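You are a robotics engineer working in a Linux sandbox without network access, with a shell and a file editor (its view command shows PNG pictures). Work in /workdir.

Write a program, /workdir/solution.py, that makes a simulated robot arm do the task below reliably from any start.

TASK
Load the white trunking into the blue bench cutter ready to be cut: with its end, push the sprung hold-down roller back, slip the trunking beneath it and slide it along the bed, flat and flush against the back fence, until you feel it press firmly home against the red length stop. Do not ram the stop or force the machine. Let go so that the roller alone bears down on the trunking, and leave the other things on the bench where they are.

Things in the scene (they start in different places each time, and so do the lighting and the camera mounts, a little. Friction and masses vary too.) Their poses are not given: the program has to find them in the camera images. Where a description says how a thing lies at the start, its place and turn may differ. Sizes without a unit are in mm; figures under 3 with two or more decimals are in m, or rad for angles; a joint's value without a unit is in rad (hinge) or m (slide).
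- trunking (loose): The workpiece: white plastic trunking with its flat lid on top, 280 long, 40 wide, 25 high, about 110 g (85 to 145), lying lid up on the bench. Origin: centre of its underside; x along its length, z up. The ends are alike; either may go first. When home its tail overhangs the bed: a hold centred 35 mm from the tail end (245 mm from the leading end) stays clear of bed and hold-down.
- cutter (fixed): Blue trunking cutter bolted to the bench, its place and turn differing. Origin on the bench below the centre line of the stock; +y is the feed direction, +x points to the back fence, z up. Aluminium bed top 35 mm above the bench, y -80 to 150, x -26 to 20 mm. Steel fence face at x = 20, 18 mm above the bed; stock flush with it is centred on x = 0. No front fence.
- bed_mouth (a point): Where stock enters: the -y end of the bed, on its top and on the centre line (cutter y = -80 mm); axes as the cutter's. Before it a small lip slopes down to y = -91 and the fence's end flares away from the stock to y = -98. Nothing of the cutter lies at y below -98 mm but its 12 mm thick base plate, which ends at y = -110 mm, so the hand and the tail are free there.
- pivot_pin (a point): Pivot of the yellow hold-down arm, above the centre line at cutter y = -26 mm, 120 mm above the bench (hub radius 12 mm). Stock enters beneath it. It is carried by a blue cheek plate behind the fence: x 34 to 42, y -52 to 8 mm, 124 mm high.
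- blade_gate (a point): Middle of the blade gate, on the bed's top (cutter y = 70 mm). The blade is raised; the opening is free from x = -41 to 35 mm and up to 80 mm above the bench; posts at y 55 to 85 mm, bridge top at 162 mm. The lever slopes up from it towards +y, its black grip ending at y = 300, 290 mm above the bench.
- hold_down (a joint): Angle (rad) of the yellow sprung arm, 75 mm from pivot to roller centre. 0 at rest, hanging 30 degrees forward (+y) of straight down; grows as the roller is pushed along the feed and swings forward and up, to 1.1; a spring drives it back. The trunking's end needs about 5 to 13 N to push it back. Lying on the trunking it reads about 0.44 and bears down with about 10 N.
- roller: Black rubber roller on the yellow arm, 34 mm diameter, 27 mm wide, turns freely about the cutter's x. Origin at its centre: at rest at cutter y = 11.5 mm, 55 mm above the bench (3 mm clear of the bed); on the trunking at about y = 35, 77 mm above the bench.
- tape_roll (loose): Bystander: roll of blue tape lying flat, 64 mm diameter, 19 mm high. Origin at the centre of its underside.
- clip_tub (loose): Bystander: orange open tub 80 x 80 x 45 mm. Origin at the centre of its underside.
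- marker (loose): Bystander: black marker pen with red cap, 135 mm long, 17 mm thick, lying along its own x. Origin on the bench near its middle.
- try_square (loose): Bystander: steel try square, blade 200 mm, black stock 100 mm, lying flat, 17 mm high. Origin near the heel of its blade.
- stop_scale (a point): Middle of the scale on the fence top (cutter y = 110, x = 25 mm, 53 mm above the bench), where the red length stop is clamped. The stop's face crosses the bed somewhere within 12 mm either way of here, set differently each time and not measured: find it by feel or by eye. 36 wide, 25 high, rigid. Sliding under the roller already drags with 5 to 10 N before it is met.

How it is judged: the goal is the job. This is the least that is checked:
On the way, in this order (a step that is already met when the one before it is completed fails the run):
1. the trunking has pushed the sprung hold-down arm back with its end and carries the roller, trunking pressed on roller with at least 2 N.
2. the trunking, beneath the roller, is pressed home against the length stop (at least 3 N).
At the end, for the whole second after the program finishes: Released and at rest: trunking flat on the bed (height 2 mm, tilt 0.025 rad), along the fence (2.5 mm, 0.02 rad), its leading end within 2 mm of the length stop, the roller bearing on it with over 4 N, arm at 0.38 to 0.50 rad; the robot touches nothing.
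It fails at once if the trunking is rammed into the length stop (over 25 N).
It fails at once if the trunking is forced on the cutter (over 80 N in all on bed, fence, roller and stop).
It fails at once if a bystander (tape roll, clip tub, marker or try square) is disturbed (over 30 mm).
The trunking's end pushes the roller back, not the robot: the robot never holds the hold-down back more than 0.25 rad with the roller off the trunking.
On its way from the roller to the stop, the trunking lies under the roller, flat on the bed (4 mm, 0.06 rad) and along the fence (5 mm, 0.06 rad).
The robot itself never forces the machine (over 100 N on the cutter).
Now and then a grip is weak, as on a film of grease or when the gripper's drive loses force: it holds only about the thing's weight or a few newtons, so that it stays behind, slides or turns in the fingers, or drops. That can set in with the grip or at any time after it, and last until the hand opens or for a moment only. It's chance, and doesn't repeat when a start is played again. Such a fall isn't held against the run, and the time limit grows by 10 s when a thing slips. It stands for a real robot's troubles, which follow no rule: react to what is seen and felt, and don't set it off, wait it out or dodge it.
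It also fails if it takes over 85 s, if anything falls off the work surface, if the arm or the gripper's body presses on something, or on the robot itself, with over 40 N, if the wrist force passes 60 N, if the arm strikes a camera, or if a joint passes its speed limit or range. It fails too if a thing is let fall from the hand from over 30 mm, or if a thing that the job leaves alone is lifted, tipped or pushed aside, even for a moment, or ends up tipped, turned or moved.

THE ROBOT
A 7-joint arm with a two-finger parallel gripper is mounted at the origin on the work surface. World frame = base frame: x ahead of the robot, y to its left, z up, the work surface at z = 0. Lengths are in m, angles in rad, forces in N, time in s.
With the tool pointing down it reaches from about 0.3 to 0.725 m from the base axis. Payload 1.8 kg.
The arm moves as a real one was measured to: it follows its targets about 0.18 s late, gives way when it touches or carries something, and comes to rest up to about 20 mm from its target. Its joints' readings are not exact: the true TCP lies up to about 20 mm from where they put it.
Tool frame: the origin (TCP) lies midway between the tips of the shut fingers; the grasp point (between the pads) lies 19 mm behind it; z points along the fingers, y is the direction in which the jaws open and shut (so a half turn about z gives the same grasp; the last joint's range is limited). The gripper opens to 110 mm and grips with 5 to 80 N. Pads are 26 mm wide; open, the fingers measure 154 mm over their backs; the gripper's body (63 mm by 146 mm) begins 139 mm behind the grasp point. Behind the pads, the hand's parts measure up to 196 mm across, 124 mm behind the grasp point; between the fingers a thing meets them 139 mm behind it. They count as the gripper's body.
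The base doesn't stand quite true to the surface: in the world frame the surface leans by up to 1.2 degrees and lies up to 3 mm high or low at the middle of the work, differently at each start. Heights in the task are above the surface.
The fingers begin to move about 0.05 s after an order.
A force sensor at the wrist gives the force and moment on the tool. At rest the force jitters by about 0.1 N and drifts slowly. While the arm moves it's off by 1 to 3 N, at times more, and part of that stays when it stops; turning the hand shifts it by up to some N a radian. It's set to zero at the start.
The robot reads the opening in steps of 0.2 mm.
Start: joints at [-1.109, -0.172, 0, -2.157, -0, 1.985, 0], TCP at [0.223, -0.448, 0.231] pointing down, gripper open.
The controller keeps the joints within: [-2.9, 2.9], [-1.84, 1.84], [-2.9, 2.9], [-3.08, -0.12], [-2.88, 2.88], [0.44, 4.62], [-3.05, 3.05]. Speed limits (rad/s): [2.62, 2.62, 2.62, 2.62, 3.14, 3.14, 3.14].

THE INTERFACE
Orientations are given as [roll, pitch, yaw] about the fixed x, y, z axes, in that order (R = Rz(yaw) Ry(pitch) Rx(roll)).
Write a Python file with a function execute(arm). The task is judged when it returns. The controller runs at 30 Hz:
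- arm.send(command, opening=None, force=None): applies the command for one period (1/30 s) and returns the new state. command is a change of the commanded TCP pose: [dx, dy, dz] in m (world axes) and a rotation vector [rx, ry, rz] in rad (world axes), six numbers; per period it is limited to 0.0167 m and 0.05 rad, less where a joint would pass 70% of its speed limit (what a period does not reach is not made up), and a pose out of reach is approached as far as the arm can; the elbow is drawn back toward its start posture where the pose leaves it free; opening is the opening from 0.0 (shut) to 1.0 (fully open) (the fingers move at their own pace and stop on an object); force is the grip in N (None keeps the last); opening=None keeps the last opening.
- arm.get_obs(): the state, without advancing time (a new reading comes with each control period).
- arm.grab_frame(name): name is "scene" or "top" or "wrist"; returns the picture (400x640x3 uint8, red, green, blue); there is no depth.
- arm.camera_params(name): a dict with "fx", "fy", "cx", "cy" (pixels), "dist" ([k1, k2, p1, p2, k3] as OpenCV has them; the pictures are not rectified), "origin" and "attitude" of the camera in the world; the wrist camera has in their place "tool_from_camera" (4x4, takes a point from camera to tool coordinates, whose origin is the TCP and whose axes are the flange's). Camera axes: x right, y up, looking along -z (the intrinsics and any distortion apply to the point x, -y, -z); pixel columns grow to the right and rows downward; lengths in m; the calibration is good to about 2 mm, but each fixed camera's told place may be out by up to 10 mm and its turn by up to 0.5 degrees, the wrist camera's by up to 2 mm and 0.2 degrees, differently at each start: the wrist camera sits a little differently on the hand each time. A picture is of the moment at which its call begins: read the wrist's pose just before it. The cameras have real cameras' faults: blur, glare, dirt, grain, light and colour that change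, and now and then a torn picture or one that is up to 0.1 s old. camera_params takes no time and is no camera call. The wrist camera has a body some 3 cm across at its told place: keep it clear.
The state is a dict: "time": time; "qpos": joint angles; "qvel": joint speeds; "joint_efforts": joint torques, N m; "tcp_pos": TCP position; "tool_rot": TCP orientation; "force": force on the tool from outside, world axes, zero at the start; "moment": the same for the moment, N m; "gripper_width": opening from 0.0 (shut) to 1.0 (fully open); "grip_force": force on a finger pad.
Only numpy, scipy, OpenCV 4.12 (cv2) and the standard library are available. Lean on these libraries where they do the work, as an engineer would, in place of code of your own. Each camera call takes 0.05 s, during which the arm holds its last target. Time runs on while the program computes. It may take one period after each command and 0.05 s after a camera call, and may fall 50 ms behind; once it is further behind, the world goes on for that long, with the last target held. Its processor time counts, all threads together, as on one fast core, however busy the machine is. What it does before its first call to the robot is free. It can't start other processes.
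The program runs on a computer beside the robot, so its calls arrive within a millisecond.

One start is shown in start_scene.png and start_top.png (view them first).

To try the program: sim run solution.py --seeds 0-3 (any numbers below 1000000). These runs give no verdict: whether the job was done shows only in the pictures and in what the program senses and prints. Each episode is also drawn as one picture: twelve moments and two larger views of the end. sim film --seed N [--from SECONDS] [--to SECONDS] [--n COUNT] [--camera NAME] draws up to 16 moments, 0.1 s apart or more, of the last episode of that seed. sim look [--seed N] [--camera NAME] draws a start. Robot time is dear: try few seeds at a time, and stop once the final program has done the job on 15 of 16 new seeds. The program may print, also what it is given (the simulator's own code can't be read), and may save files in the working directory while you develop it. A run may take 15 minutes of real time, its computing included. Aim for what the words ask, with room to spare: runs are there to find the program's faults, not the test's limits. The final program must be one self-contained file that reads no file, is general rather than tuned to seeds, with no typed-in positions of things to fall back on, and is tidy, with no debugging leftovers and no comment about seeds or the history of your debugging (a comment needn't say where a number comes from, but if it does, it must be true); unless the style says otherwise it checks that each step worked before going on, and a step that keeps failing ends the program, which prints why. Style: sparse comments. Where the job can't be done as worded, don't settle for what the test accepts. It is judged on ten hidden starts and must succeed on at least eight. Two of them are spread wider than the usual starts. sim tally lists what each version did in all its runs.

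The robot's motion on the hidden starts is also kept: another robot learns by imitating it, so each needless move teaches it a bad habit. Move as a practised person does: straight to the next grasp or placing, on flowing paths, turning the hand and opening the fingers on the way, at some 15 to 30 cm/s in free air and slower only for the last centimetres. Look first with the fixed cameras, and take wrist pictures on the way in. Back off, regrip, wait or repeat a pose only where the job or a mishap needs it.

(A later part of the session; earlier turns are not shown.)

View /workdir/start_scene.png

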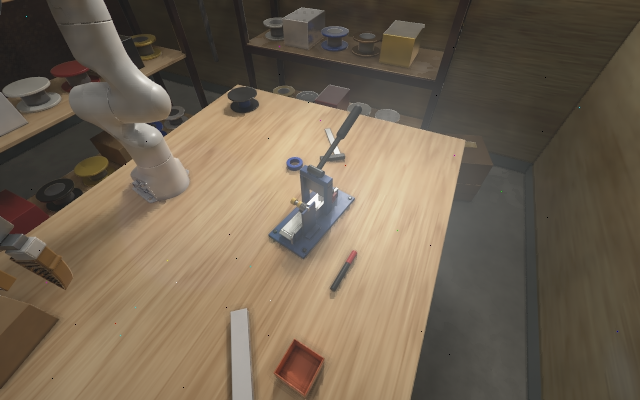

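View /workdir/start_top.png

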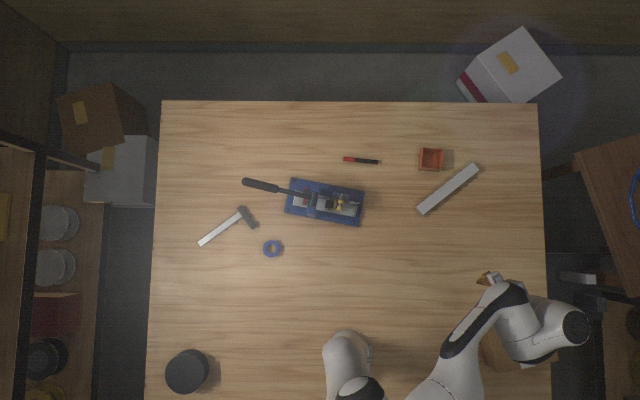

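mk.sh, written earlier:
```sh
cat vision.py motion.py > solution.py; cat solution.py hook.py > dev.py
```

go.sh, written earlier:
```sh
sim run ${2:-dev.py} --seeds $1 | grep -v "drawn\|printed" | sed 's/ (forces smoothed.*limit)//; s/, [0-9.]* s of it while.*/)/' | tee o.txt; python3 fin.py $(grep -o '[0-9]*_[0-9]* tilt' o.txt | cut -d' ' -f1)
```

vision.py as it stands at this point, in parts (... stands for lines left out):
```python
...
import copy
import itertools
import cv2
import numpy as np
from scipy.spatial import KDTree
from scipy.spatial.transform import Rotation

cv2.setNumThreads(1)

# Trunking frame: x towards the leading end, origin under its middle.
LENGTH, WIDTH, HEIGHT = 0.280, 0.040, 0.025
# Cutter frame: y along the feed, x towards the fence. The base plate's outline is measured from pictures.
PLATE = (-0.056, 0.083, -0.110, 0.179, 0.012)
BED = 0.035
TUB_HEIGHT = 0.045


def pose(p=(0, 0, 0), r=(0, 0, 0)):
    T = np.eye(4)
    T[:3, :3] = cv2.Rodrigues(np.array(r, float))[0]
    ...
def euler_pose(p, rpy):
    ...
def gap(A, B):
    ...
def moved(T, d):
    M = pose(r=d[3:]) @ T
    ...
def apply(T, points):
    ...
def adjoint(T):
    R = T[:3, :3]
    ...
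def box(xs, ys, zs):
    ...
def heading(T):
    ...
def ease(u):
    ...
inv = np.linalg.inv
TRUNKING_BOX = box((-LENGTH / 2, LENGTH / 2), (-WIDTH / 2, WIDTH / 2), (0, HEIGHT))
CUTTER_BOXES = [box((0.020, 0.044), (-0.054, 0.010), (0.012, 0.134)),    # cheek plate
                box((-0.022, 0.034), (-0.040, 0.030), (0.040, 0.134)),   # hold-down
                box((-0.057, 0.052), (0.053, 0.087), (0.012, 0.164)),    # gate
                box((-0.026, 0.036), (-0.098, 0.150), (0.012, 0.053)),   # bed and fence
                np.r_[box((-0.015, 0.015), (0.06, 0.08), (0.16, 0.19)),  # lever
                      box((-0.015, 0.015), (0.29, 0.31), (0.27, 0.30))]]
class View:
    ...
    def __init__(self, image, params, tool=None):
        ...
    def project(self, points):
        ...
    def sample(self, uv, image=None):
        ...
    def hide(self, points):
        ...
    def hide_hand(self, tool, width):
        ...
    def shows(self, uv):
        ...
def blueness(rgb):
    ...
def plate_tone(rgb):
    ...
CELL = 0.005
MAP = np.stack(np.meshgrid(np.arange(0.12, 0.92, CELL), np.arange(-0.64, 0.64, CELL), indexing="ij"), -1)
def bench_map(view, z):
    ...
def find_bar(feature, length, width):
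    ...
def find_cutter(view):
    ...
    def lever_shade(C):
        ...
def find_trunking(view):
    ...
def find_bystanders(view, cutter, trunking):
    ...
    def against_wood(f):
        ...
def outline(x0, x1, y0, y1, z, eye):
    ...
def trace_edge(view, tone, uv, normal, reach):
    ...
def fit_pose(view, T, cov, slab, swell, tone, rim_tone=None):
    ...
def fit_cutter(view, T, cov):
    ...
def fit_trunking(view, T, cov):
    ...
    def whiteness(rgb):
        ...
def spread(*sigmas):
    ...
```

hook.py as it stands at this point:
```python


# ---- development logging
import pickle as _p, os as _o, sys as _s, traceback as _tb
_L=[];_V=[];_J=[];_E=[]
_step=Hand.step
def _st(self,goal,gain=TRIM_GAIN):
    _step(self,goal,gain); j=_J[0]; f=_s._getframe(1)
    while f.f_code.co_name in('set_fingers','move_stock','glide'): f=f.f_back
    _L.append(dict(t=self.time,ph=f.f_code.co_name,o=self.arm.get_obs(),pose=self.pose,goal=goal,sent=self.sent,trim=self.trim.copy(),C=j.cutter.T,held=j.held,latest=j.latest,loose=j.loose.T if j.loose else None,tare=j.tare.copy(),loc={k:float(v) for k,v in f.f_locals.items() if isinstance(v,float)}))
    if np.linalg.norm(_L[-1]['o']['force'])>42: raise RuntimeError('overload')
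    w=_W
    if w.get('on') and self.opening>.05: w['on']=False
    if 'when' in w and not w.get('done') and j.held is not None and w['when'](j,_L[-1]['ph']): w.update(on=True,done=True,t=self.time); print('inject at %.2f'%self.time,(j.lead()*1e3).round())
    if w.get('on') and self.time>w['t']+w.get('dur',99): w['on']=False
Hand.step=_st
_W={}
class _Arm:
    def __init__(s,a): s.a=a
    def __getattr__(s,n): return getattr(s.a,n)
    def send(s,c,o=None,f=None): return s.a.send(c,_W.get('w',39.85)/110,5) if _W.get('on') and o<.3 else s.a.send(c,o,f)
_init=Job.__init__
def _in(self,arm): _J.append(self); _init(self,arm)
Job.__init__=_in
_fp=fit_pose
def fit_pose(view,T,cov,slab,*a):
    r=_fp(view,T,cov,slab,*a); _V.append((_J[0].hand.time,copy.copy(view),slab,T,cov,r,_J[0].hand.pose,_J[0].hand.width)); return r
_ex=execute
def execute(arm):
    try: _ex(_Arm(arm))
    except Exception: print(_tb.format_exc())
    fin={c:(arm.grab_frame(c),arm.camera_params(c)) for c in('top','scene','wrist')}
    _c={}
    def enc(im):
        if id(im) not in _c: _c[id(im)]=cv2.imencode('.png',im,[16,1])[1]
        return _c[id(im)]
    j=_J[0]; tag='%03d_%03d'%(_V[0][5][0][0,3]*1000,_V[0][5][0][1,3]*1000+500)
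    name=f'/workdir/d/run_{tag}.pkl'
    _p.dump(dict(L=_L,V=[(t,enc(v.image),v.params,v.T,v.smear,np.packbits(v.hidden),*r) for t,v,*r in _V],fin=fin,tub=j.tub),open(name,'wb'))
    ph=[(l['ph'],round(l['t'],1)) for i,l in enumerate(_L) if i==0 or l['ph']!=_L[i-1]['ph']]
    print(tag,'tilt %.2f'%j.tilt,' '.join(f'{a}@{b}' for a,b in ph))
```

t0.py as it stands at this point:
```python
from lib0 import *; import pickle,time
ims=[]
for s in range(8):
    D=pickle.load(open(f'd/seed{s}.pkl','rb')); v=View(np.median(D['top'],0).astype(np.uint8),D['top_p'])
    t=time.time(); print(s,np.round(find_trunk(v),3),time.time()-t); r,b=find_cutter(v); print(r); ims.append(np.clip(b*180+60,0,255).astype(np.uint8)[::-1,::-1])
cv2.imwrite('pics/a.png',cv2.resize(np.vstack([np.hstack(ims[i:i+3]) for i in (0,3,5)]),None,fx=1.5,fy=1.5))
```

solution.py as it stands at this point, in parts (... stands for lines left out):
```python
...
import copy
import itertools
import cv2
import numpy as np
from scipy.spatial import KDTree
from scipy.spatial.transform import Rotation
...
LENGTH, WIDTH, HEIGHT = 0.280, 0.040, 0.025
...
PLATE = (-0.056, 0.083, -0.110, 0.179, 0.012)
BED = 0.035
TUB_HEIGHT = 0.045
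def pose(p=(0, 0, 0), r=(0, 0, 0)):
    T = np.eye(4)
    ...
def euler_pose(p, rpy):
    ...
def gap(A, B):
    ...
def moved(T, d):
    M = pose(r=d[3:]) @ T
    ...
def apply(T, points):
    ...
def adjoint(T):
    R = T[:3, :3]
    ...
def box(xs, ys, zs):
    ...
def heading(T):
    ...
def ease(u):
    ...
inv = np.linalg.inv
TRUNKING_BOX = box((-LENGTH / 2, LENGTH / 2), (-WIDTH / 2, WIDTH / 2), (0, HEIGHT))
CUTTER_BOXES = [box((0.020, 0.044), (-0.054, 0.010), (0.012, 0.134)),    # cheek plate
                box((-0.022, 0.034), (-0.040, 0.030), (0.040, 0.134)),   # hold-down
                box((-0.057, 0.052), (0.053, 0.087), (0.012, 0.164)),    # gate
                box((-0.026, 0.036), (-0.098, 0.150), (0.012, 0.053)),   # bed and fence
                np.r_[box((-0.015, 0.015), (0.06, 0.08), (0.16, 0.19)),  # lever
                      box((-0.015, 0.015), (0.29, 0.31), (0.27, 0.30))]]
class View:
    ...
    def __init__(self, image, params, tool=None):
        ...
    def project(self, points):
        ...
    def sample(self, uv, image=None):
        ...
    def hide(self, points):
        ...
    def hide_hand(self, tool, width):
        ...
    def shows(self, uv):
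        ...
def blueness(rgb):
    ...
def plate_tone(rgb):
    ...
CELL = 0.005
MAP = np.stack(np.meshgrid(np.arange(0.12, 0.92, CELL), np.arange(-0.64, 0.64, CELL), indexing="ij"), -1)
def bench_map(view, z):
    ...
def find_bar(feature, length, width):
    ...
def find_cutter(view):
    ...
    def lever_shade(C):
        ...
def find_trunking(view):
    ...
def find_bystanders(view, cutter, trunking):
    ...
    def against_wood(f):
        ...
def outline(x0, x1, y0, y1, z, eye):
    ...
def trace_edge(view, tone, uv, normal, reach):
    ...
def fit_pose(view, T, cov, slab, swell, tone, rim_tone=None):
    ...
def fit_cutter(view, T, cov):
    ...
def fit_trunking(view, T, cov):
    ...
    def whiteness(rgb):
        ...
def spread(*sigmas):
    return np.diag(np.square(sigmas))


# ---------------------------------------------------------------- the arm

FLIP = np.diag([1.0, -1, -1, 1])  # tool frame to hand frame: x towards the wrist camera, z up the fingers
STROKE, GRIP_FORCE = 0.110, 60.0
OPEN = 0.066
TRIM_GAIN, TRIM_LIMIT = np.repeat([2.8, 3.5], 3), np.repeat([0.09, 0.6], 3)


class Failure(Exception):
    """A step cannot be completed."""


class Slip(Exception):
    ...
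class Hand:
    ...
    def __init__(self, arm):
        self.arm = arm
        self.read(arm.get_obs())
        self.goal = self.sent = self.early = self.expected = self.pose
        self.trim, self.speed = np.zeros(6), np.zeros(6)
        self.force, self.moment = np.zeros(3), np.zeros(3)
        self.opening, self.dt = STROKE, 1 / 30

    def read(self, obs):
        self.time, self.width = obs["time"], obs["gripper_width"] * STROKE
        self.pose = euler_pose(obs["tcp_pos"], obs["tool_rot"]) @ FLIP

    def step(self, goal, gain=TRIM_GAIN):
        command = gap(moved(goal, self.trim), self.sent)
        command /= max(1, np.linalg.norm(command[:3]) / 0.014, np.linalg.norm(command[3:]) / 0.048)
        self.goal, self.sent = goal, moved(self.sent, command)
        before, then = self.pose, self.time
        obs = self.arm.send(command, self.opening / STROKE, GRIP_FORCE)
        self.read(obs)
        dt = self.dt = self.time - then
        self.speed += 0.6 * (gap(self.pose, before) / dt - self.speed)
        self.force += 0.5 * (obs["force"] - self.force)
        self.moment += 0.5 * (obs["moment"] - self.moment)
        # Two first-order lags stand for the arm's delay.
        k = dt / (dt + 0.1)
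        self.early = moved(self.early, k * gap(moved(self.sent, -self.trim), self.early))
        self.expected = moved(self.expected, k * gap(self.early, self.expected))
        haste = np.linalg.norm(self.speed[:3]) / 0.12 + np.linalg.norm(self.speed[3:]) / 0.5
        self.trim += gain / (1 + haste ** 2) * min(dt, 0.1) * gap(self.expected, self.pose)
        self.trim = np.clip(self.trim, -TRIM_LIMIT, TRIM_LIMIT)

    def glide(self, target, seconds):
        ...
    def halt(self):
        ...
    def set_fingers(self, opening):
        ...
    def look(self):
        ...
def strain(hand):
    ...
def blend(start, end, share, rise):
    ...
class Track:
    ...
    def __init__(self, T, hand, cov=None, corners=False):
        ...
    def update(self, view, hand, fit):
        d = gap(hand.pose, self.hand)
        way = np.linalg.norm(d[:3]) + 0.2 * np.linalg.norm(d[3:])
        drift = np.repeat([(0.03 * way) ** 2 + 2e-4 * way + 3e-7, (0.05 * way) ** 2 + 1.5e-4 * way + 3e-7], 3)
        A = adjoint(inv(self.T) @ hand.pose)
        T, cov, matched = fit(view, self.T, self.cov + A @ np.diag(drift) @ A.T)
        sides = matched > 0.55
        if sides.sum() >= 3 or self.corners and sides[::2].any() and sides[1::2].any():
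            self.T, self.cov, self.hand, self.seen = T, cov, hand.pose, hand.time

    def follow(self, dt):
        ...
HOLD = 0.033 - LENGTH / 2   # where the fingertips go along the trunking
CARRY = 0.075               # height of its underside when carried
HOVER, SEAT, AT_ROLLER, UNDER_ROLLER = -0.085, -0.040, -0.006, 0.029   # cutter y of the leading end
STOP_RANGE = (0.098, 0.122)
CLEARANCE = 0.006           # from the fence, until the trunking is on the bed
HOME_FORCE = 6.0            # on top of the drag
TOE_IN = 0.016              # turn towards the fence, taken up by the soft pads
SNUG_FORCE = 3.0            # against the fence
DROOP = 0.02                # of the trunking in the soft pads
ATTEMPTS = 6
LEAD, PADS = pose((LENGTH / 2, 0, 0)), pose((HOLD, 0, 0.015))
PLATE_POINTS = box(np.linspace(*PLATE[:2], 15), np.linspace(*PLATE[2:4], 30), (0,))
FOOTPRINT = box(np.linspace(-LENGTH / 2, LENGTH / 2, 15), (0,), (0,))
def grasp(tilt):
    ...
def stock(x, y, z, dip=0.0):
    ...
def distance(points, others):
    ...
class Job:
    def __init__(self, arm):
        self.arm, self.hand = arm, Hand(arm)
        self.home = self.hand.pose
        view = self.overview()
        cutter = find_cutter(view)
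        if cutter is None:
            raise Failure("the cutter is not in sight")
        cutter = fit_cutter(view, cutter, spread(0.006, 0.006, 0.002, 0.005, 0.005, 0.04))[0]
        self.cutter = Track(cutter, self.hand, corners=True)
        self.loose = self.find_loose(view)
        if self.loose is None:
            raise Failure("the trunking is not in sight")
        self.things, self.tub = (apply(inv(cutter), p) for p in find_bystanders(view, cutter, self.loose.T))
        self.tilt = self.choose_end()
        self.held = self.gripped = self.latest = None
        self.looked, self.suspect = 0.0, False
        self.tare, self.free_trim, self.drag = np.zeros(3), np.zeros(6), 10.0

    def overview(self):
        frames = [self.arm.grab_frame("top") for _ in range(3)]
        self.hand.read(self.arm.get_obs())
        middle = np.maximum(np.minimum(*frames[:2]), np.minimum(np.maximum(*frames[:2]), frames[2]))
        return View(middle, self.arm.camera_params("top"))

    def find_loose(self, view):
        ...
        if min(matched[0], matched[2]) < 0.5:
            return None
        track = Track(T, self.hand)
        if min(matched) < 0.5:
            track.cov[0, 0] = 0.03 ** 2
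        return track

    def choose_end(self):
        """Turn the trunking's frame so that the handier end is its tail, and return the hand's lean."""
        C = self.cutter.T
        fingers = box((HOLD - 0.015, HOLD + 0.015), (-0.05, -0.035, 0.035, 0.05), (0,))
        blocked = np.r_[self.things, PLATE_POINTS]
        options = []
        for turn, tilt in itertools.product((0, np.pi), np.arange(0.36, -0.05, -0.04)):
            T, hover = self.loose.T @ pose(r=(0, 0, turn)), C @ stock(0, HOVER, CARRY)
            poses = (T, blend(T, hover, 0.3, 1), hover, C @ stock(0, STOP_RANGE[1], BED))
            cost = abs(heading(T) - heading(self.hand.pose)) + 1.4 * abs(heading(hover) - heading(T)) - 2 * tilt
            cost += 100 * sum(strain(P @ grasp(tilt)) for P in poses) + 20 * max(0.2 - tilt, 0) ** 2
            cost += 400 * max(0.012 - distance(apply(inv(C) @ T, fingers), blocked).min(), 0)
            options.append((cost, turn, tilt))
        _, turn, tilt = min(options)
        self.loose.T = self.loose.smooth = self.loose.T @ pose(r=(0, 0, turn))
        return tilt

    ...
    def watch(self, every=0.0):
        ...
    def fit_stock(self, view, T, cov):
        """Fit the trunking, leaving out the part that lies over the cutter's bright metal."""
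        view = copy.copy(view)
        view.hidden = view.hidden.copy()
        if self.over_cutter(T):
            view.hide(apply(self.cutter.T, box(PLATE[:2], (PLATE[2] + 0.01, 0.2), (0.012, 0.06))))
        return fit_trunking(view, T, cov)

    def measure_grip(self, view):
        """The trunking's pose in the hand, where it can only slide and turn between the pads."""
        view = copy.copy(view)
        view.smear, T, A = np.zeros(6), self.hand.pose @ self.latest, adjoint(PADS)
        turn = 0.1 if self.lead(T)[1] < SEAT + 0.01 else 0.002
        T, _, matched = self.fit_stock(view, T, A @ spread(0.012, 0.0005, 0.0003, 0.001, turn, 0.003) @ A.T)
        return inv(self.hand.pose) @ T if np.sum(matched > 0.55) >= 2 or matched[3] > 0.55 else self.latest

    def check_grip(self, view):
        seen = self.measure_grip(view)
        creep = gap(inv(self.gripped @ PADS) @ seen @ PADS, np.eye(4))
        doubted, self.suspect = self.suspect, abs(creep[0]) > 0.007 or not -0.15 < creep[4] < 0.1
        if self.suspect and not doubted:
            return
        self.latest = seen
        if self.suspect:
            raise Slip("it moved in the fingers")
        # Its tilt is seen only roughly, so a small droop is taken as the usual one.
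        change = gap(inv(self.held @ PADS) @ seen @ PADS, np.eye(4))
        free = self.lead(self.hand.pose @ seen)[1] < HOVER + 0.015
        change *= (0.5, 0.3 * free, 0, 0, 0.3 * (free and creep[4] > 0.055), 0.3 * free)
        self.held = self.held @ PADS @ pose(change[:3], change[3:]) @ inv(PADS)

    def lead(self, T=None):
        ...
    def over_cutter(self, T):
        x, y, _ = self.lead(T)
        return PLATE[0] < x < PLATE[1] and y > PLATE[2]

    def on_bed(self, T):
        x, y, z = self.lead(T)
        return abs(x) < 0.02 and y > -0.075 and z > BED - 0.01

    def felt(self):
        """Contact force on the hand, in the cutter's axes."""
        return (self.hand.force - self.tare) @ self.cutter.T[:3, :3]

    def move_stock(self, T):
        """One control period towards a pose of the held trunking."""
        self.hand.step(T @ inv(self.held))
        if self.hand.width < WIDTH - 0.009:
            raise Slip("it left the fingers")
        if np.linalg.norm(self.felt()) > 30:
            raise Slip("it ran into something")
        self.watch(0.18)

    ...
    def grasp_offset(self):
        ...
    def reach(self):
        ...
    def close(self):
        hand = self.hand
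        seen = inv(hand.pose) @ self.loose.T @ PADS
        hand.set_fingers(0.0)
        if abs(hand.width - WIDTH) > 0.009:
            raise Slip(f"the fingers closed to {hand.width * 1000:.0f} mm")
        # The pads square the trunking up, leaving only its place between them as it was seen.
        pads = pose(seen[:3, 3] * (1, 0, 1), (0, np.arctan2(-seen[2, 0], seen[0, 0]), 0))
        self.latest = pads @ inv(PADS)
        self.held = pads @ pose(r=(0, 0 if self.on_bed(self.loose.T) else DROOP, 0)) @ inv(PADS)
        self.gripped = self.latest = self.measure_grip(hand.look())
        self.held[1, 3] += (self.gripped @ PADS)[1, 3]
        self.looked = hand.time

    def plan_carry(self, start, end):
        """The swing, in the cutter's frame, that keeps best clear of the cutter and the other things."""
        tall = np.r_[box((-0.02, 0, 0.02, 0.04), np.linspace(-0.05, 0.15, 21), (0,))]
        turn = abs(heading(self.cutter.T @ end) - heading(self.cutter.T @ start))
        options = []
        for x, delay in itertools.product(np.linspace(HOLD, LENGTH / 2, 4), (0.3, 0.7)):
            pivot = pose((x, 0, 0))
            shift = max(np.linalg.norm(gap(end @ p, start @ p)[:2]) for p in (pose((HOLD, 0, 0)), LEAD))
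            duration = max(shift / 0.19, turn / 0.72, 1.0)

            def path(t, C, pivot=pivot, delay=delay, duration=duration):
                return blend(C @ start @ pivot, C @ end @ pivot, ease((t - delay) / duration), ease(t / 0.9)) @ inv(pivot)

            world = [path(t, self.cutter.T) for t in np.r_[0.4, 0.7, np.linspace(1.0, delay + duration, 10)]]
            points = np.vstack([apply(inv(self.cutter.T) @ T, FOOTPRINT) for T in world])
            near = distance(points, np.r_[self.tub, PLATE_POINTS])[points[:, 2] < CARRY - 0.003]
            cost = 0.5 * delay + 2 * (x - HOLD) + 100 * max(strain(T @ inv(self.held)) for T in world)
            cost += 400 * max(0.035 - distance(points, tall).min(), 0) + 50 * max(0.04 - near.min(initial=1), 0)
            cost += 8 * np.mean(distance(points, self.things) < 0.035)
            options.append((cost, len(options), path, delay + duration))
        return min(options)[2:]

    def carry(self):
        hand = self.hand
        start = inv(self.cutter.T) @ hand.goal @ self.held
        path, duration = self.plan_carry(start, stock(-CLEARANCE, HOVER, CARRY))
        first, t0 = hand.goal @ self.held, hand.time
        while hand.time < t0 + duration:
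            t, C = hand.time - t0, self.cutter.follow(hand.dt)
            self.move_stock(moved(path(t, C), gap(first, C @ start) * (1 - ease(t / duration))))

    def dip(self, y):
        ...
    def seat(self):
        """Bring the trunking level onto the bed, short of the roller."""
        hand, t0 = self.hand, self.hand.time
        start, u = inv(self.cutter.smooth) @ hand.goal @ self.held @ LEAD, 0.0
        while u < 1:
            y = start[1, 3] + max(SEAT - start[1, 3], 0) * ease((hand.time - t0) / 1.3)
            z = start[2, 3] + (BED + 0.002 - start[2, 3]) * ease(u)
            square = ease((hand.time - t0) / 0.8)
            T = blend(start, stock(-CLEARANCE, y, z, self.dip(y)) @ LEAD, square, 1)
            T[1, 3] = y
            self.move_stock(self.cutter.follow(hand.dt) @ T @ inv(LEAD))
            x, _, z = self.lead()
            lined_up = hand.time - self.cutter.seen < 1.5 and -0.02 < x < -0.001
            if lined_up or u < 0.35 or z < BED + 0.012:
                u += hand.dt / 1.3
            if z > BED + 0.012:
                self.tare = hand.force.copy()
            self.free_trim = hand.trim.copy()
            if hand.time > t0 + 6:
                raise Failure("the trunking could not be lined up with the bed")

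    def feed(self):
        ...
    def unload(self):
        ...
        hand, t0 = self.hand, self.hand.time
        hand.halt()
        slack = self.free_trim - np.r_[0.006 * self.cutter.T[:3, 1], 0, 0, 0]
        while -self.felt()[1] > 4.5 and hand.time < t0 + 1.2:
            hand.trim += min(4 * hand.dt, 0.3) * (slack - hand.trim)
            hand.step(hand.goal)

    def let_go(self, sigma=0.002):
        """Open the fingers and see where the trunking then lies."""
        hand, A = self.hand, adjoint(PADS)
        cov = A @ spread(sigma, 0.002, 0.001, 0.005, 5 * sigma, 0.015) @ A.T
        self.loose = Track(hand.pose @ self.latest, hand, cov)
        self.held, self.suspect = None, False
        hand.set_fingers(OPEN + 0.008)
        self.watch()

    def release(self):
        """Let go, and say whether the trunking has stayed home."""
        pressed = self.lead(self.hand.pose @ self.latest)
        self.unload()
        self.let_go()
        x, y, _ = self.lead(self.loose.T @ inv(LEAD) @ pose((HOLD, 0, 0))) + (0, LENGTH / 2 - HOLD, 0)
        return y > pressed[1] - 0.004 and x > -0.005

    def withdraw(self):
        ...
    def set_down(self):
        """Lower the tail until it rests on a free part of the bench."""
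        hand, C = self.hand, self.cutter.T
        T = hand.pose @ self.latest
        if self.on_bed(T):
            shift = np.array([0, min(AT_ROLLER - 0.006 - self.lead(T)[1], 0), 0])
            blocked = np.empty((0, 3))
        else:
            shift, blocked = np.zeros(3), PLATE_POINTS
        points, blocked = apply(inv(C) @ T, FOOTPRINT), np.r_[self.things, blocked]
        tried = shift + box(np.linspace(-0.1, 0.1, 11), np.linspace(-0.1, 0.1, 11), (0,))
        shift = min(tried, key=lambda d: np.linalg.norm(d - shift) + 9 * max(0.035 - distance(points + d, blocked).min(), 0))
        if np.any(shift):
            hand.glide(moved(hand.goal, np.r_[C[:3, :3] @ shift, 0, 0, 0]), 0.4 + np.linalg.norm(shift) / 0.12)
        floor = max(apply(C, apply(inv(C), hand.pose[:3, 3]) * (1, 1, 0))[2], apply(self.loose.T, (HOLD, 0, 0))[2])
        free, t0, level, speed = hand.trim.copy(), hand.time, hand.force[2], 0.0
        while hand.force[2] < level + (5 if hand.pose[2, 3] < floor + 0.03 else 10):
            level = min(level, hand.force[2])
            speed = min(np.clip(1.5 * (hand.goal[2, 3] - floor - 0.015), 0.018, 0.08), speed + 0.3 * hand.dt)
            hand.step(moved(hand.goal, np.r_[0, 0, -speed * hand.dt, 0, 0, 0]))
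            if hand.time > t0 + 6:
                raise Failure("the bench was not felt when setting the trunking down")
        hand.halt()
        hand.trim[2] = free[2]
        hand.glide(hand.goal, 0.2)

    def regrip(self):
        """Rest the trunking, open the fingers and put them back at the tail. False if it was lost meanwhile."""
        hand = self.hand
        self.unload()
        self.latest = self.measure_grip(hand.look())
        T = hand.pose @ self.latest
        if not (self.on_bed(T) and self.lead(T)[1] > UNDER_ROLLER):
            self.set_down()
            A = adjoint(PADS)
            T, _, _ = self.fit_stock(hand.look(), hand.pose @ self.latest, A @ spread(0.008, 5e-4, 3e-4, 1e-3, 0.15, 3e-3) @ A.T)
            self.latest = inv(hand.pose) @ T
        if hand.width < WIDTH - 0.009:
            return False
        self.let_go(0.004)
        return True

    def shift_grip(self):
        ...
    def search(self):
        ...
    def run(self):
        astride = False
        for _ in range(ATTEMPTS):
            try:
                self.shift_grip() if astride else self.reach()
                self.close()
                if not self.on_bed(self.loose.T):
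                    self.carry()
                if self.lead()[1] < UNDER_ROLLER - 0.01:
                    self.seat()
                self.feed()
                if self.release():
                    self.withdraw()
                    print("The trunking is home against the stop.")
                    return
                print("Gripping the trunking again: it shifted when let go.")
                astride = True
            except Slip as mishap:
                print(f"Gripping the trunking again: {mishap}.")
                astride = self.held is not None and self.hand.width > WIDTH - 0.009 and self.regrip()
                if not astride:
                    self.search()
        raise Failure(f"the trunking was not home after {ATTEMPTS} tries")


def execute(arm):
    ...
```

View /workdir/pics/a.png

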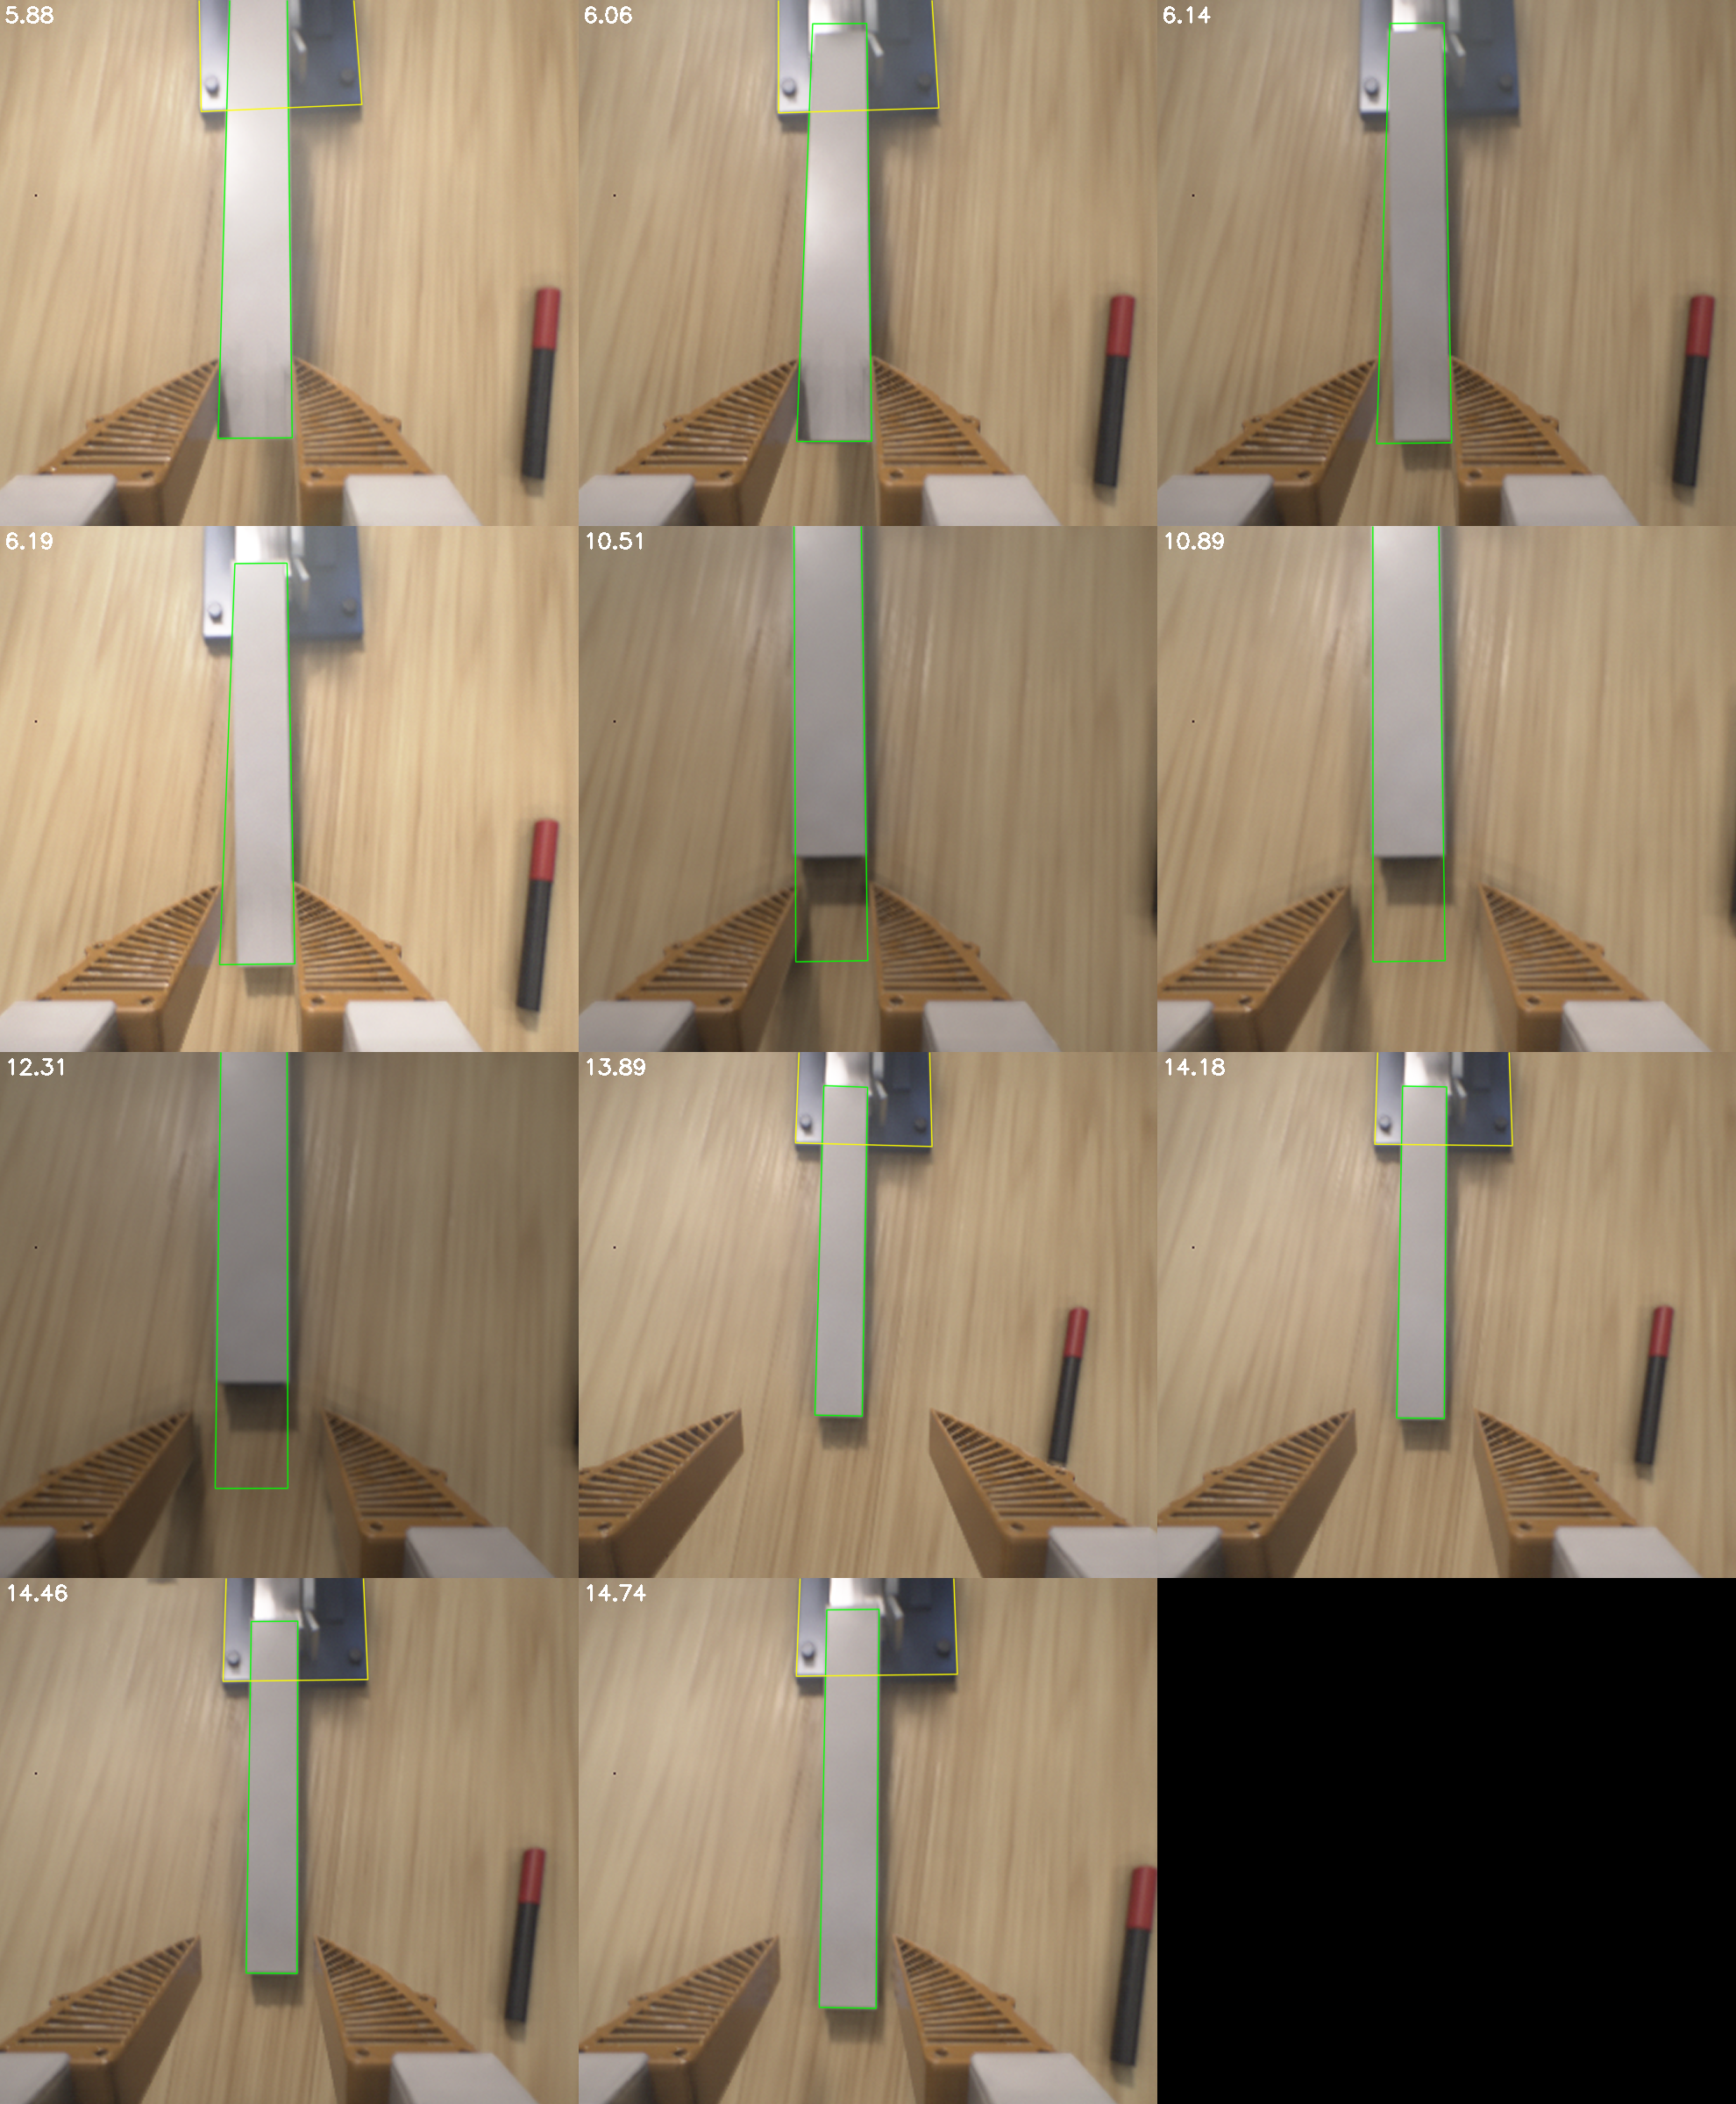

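```bash
cd /workdir; python3 - <<'E'
s=open('motion.py').read()
a=s.index("    def measure_grip"); b=s.index("    def check_grip")
s=s[:a]+'''    def measure_grip(self, view):
        """The trunking's pose in the hand, where it can only slide and turn between the pads; and if its tail shows."""
        view = copy.copy(view)
        view.smear, T, A = np.zeros(6), self.hand.pose @ self.latest, adjoint(PADS)
        turn = 0.002 if self.on_bed(T) and self.lead(T)[1] > SEAT + 0.01 else 0.1
        T, _, matched = self.fit_stock(view, T, A @ spread(0.012, 0.0005, 0.0003, 0.001, turn, 0.003) @ A.T)
        right, _, left, tail = matched > MATCHED
        return inv(self.hand.pose) @ T if tail or left and right else self.latest, tail

'''+s[b:]
s=s.replace("seen = self.measure_grip(view)","seen, _ = self.measure_grip(view)").replace("self.gripped = self.latest = self.measure_grip(hand.look())","self.gripped = self.latest = self.measure_grip(hand.look())[0]")
s=s.replace("matched > 0.55","matched > MATCHED").replace("OPEN = 0.066\n","OPEN, EMPTY = 0.066, WIDTH - 0.009\nMATCHED = 0.55  # share of a side's points that must fit\n").replace("< WIDTH - 0.009","< EMPTY").replace("> WIDTH - 0.009","> EMPTY")
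s=s.replace("abs(hand.width - WIDTH) > 0.009","not EMPTY < hand.width < WIDTH + 0.005")
s=s.replace('''    def felt(self):''','''    def under_roller(self, T):
        return self.on_bed(T) and self.lead(T)[1] > UNDER_ROLLER

    def resting(self, T):
        """Pose T, tilted about the pads to the slope at which the trunking can rest there."""
        slope = 0.0
        if self.on_bed(T) and not self.under_roller(T):
            slope = np.arcsin(BED / (LENGTH - self.lead(T)[1] + MOUTH))
        elif self.over_cutter(T) and not self.on_bed(T):
            slope = 0.07
        S = inv(self.cutter.T) @ T @ PADS
        return self.cutter.T @ euler_pose(S[:3, 3], (0, -slope, heading(S))) @ inv(PADS)

    def felt(self):''')
s=s.replace("y > -0.075 and z > BED - 0.01","y > MOUTH + 0.005 and z > BED - 0.015")
s=s.replace("        self.watch(0.18)\n","        self.watch(0.18 if self.hand.grip > GRIP_FORCE / 2 else 0.06)\n")
s=s.replace('''        self.time, self.width = obs["time"], obs["gripper_width"] * STROKE''','''        self.time, self.width, self.grip = obs["time"], obs["gripper_width"] * STROKE, obs["grip_force"]''')
s=s.replace("        self.force, self.moment = np.zeros(3), np.zeros(3)\n","        self.force = np.zeros(3)\n").replace('''        self.moment += 0.5 * (obs["moment"] - self.moment)\n''',"")
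s=s.replace("cost += 8 * np.mean(distance(points, self.things) < 0.035)","cost += 30 * np.mean(1 - ease(distance(points, self.things) / 0.07))")
s=s.replace('''            self.move_stock(moved(path(t, C), gap(first, C @ start) * (1 - ease(t / duration))))
''','''            self.free_trim = hand.trim.copy()
            self.move_stock(moved(path(t, C), gap(first, C @ start) * (1 - ease(t / duration))))
''')
s=s.replace("Track(hand.pose @ self.latest, hand, cov)","Track(self.resting(hand.pose @ self.latest), hand, cov)").replace("spread(sigma, 0.002, 0.001, 0.005, 5 * sigma, 0.015)","spread(0.003, 0.002, 0.001, 0.005, 0.005, 0.015)").replace("def let_go(self, sigma=0.002)","def let_go(self)")
s=s.replace('''        hand.trim[2] = free[2]
        hand.glide(hand.goal, 0.2)
''','''        hand.trim[2] = free[2]
        hand.glide(moved(hand.goal, np.r_[0, 0, 0.0015, 0, 0, 0]), 0.2)
''')
a=s.index("    def regrip"); b=s.index("    def run(")
s=s[:a]+'''    def rest_and_open(self):
        """Rest the trunking and open the fingers about it. False if it is no longer between them."""
        hand = self.hand
        if self.on_bed(hand.pose @ self.latest):
            self.unload()
        hand.halt()
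        if hand.width > EMPTY:
            self.latest, _ = self.measure_grip(hand.look())
        if hand.width > EMPTY and not self.under_roller(hand.pose @ self.latest):
            self.set_down()
            self.latest = inv(hand.pose) @ self.resting(hand.pose @ self.latest)
        self.latest, tail_seen = self.measure_grip(hand.look())
        if hand.width < EMPTY or not tail_seen:
            return False
        self.let_go()
        return True

    def shift_grip(self):
        """Move the open fingers along the resting trunking to its tail."""
        hand = self.hand
        target = self.loose.T @ self.grasp_offset()
        target[2, 3] = max(target[2, 3], hand.pose[2, 3] - 0.003)
        way = gap(target, hand.goal)
        hand.glide(target, 0.3 + max(np.linalg.norm(way[:3]) / 0.06, np.linalg.norm(way[3:]) / 0.5))
        t0 = hand.time
        while np.linalg.norm(gap(target, hand.pose)[:2]) > 0.0025 and hand.time < t0 + 0.8:
            hand.step(target)
        self.watch()

    def search(self):
        """Find the trunking after it was lost: from just above if it can be seen there, else with the fixed cameras."""
        hand, C = self.hand, self.cutter.T
        last = self.resting(self.loose.T if self.held is None else hand.pose @ self.latest)
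        if not self.under_roller(last):
            last[2, 3] -= apply(inv(C) @ last, (-LENGTH / 2, 0, 0))[2]
        self.held, self.suspect, hand.opening = None, False, OPEN + 0.02
        hand.halt()
        above = hand.goal.copy()
        above[2, 3] = max(above[2, 3], 0.14)
        hand.glide(above, 0.9)
        hand.glide(above, 0.15)
        self.loose = Track(last, hand, spread(0.02, 0.015, 0.008, 0.02, 0.04, 0.08))
        self.watch()
        if self.loose.seen > 0:
            self.loose.smooth = self.loose.T
            return
        found = self.find_loose(hand.look())
        if found is None:
            aside = self.home.copy()
            aside[:3, :3] = pose(r=(0, 0, min(heading(above), 0.5)))[:3, :3]
            hand.glide(aside, 2.2)
            hand.glide(aside, 0.3)
            found = self.survey_loose(self.overview("top"))
        self.loose = found
        self.tilt = self.choose_end()

'''+s[b:]
s=s.replace("self.held is not None and self.hand.width > EMPTY and self.regrip()","self.held is not None and self.rest_and_open()")
s=s.replace("view = self.overview()",'view = self.overview("top")').replace("def overview(self):","def overview(self, camera):\n        \"\"\"The median of three pictures from a fixed camera.\"\"\"").replace('grab_frame("top")',"grab_frame(camera)").replace('camera_params("top")',"camera_params(camera)")
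s=s.replace('''        self.loose = self.find_loose(view)
        if self.loose is None:
            raise Failure("the trunking is not in sight")
''','''        self.loose = self.survey_loose(view)
''').replace('''    def choose_end''','''    def survey_loose(self, top_view):
        found = self.find_loose(top_view) or self.find_loose(self.overview("scene"))
        if found is None:
            raise Failure("no trunking is to be seen lying flat on the bench")
        return found

    def choose_end''')
s=s.replace('''                self.shift_grip() if astride else self.reach()
''','''                if astride:
                    self.shift_grip()
                else:
                    self.reach()
''').replace("if self.lead()[1] < UNDER_ROLLER - 0.01:","if not self.under_roller(self.loose.T):")
s=s.replace("x, y, _ = self.lead(self.loose.T @ inv(LEAD) @ pose((HOLD, 0, 0))) + (0, LENGTH / 2 - HOLD, 0)\n        return y > pressed[1] - 0.004 and x > -0.005","middle = (inv(self.cutter.T) @ self.loose.T)[:3, 3]\n        return middle[1] + LENGTH / 2 > pressed[1] - 0.004 and middle[0] > -0.0035")
open('motion.py','w').write(s)
s=open('vision.py').read().replace("BED = 0.035","BED, MOUTH = 0.035, -0.080"); open('vision.py','w').write(s)
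s=open('hook.py').read()
s=s.replace("return s.a.send(c,_W.get('w',39.85)/110,5) if _W.get('on') and o<.3 else s.a.send(c,o,f)","\n        if _W.get('on') and o<.3:\n            r=s.a.send(c,_W.get('w',39.85)/110,5)\n            _W['n']=_W.get('n',0)+1 if r['grip_force']<.05 else 0\n            if _W['n']>5: _W['on']=False\n            return r\n        return s.a.send(c,o,f)")
open('hook.py','w').write(s)
E
sh mk.sh; cat > t8.py <<'E'
from solution import *; import pickle
np.set_printoptions(precision=3,suppress=True)
j=Job.__new__(Job); j.hand=type('H',(),dict(pose=np.eye(4)))()
for s in range(8):
    D=pickle.load(open(f'd/seed{s}.pkl','rb')); o=[]
    for c in('top','scene','wrist'):
        T=euler_pose(D['obs']['tcp_pos'],D['obs']['tool_rot']); v=View(D[c][0],D[c+'_p'],T if c=='wrist' else None)
        if c=='wrist': v.hide_hand(T,.11)
        t=j.find_loose(v); o.append(None if t is None else np.r_[t.T[:2,3],heading(t.T)])
    print(s,*o)
E
python3 t8.py; rm d/run_*; sh go.sh 10-17
```

View /workdir/pics/a.png

```text
0 [ 0.495 -0.34   2.846] [ 0.491 -0.339  2.847] None
1 [ 0.589 -0.215  2.429] [ 0.602 -0.229  2.428] [ 0.592 -0.243  2.454]
2 [ 0.442 -0.191  2.593] [ 0.431 -0.187  2.593] [ 0.545 -0.276  2.623]
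3 [ 0.454 -0.37   2.612] [ 0.462 -0.362  2.615] [ 0.459 -0.375  2.649]
4 [ 0.506 -0.127  2.625] [ 0.499 -0.123  2.63 ] [ 0.607 -0.203  2.662]
5 [ 0.527 -0.383  1.055] [ 0.534 -0.389  1.07 ] [ 0.53  -0.405  1.082]
6 [ 0.459 -0.271  0.958] [ 0.456 -0.265  0.956] [ 0.456 -0.281  0.972]
7 [ 0.521 -0.361  1.834] [ 0.517 -0.358  1.83 ] [ 0.519 -0.375  1.863]
seed 10: ran (17.02 s)
  peaks: {'wrist_N': 15.65, 'joint_speed': 0.46}
    The trunking is home against the stop.
    500_568 tilt 0.16 reach@0.3 close@2.7 carry@3.0 seat@6.5 feed@7.8 unload@13.5 let_go@13.9 withdraw@14.3
seed 11: ran (26.52 s)
  peaks: {'wrist_N': 18.76, 'joint_speed': 0.7}
    Gripping the trunking again: it is not where it was expected.
    The trunking is home against the stop.
    580_604 tilt 0.20 reach@0.2 search@6.1 reach@10.1 close@12.7 carry@13.0 seat@16.1 feed@17.4 unload@22.7 let_go@23.1 withdraw@23.4
seed 12: ran (16.52 s)
  peaks: {'wrist_N': 18.01, 'joint_speed': 0.35}
    The trunking is home against the stop.
    421_737 tilt 0.24 reach@0.4 close@3.0 carry@3.3 seat@5.6 feed@6.9 unload@12.9 let_go@13.3 withdraw@13.7
seed 13: ran (18.32 s)
  peaks: {'wrist_N': 17.11, 'joint_speed': 0.59}
    The trunking is home against the stop.
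    580_557 tilt 0.24 reach@0.3 close@3.9 carry@4.2 seat@7.5 feed@8.9 unload@14.4 let_go@14.8 withdraw@15.2
seed 14: ran (22.58 s)
  peaks: {'wrist_N': 16.06, 'joint_speed': 0.6}
    The trunking is home against the stop.
    616_716 tilt 0.36 reach@0.3 close@5.3 carry@5.6 seat@10.9 feed@12.2 unload@18.6 let_go@19.0 withdraw@19.4
seed 15: ran (17.94 s)
  peaks: {'wrist_N': 15.01, 'joint_speed': 0.45}
    The trunking is home against the stop.
    482_620 tilt 0.36 reach@0.2 close@5.4 carry@5.6 seat@6.9 feed@8.3 unload@14.3 let_go@14.6 withdraw@15.0
seed 16: ran (16.63 s)
  peaks: {'wrist_N': 16.76, 'joint_speed': 0.35}
    The trunking is home against the stop.
    441_718 tilt 0.20 reach@0.3 close@3.0 carry@3.2 seat@5.5 feed@6.9 unload@13.0 let_go@13.4 withdraw@13.8
seed 17: ran (18.59 s)
  peaks: {'wrist_N': 15.54, 'joint_speed': 0.47}
    The trunking is home against the stop.
    480_631 tilt 0.12 reach@0.2 close@3.5 carry@3.8 seat@7.3 feed@8.6 unload@15.0 let_go@15.3 withdraw@15.7
8 run
500_568 lead [  1.  110.2] mid x 0.1 yaw -7 | pressed y 110.3 push end 13.6 drag 7.9 padx [-1.2  0.6] padz [36.  36.7] Fx -4.3 Fz -1.7..1.0 v90 22 T 15.0
580_604 lead [  1.6 101.2] mid x 0.5 yaw -8 | pressed y 101.7 push end 17.3 drag 9.4 padx [-0.6  0.8] padz [36.6 39.6] Fx -2.8 Fz 2.0..6.6 v90 24 T 24.2
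421_737 lead [ -1.6 105.9] mid x -1.5 yaw 1 | pressed y 105.4 push end 14.5 drag 5.1 padx [-3.1 -0.1] padz [34.3 36.9] Fx -6.4 Fz -2.8..6.0 v90 25 T 14.4
580_557 lead [ 1.2 99.1] mid x -0.4 yaw -11 | pressed y 100.0 push end 16.6 drag 10.2 padx [-1.6  0.5] padz [37.6 40.8] Fx -3.2 Fz 2.4..7.1 v90 26 T 15.9
616_716 lead [  0.3 112.9] mid x -0.5 yaw -6 | pressed y 112.7 push end 16.2 drag 9.4 padx [-1.2  0.4] padz [35.5 38.8] Fx -2.5 Fz -2.3..6.2 v90 30 T 20.1
482_620 lead [ -1.2 111. ] mid x 0.2 yaw 10 | pressed y 111.0 push end 14.6 drag 5.0 padx [0.  2.6] padz [34.1 36.8] Fx -2.2 Fz -2.5..0.7 v90 23 T 15.8
441_718 lead [  0.6 112.8] mid x 0.0 yaw -4 | pressed y 111.7 push end 15.0 drag 4.9 padx [-2.1 -0.2] padz [33.  36.3] Fx -6.1 Fz -4.1..5.1 v90 22 T 14.5
480_631 lead [  0.2 102.4] mid x -1.5 yaw -12 | pressed y 101.8 push end 14.4 drag 6.5 padx [-3.8 -0.6] padz [34. 36.] Fx -4.0 Fz -3.5..1.6 v90 20 T 16.4
```

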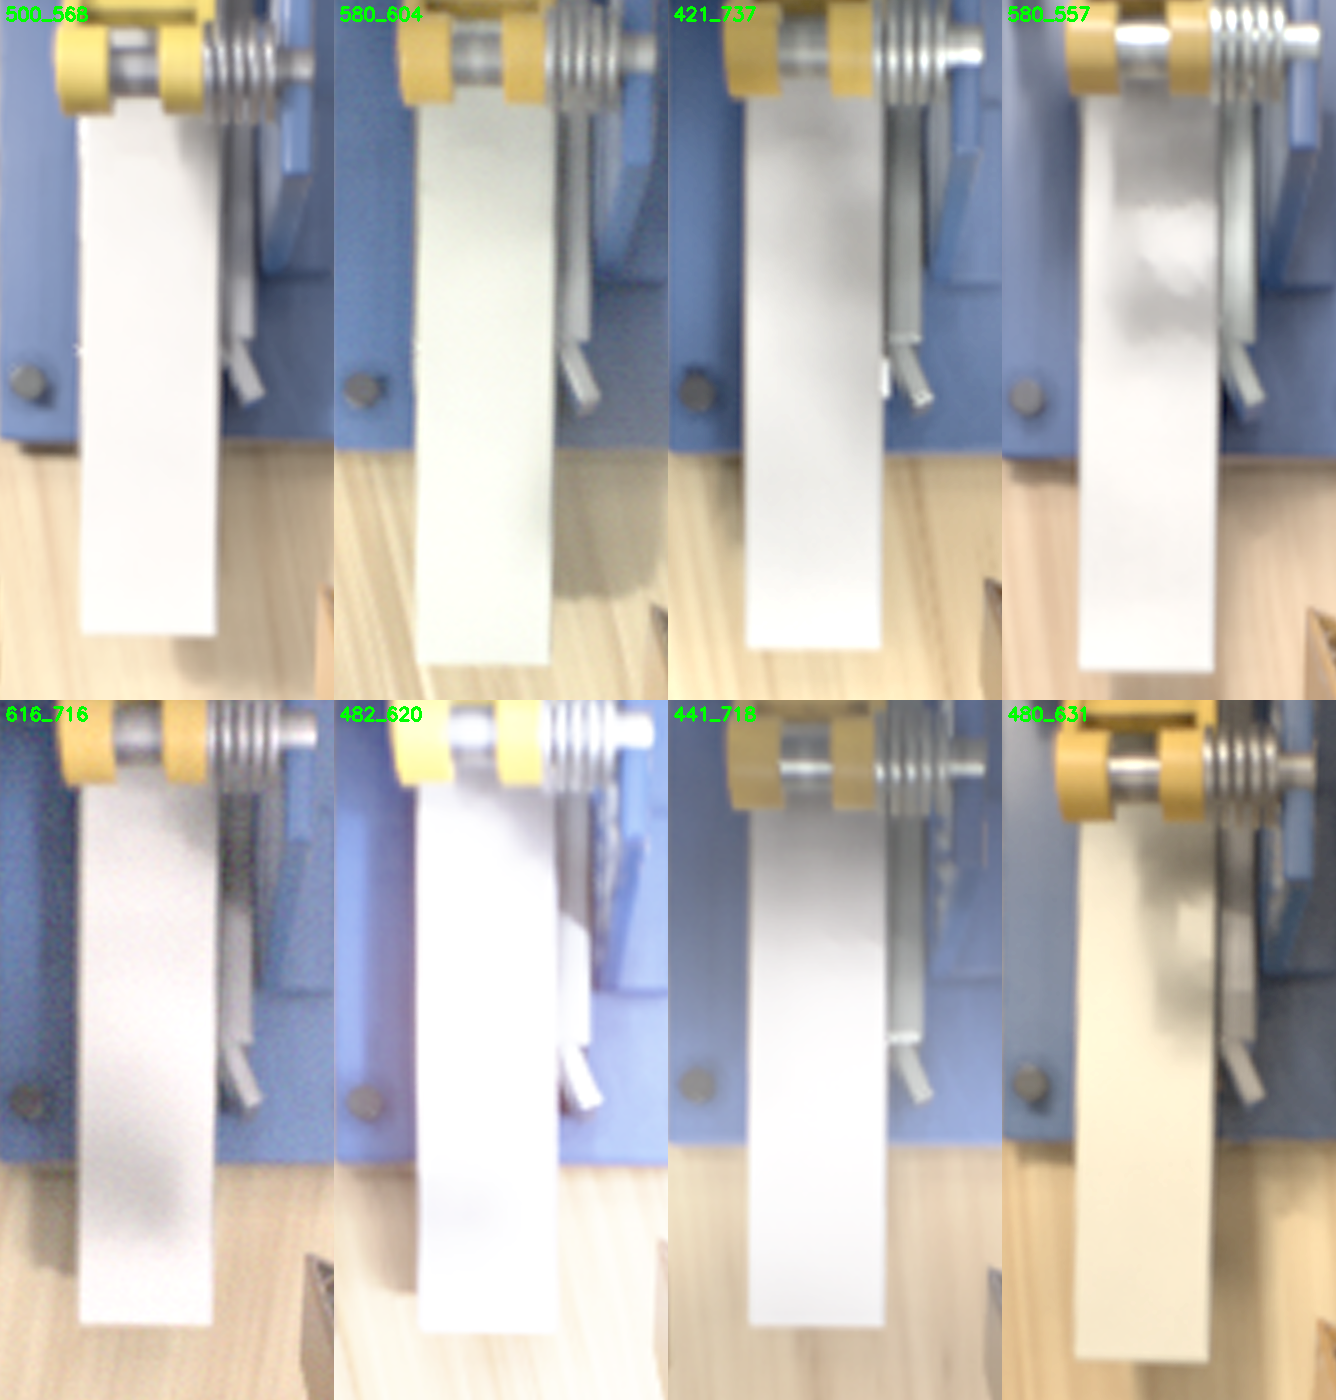

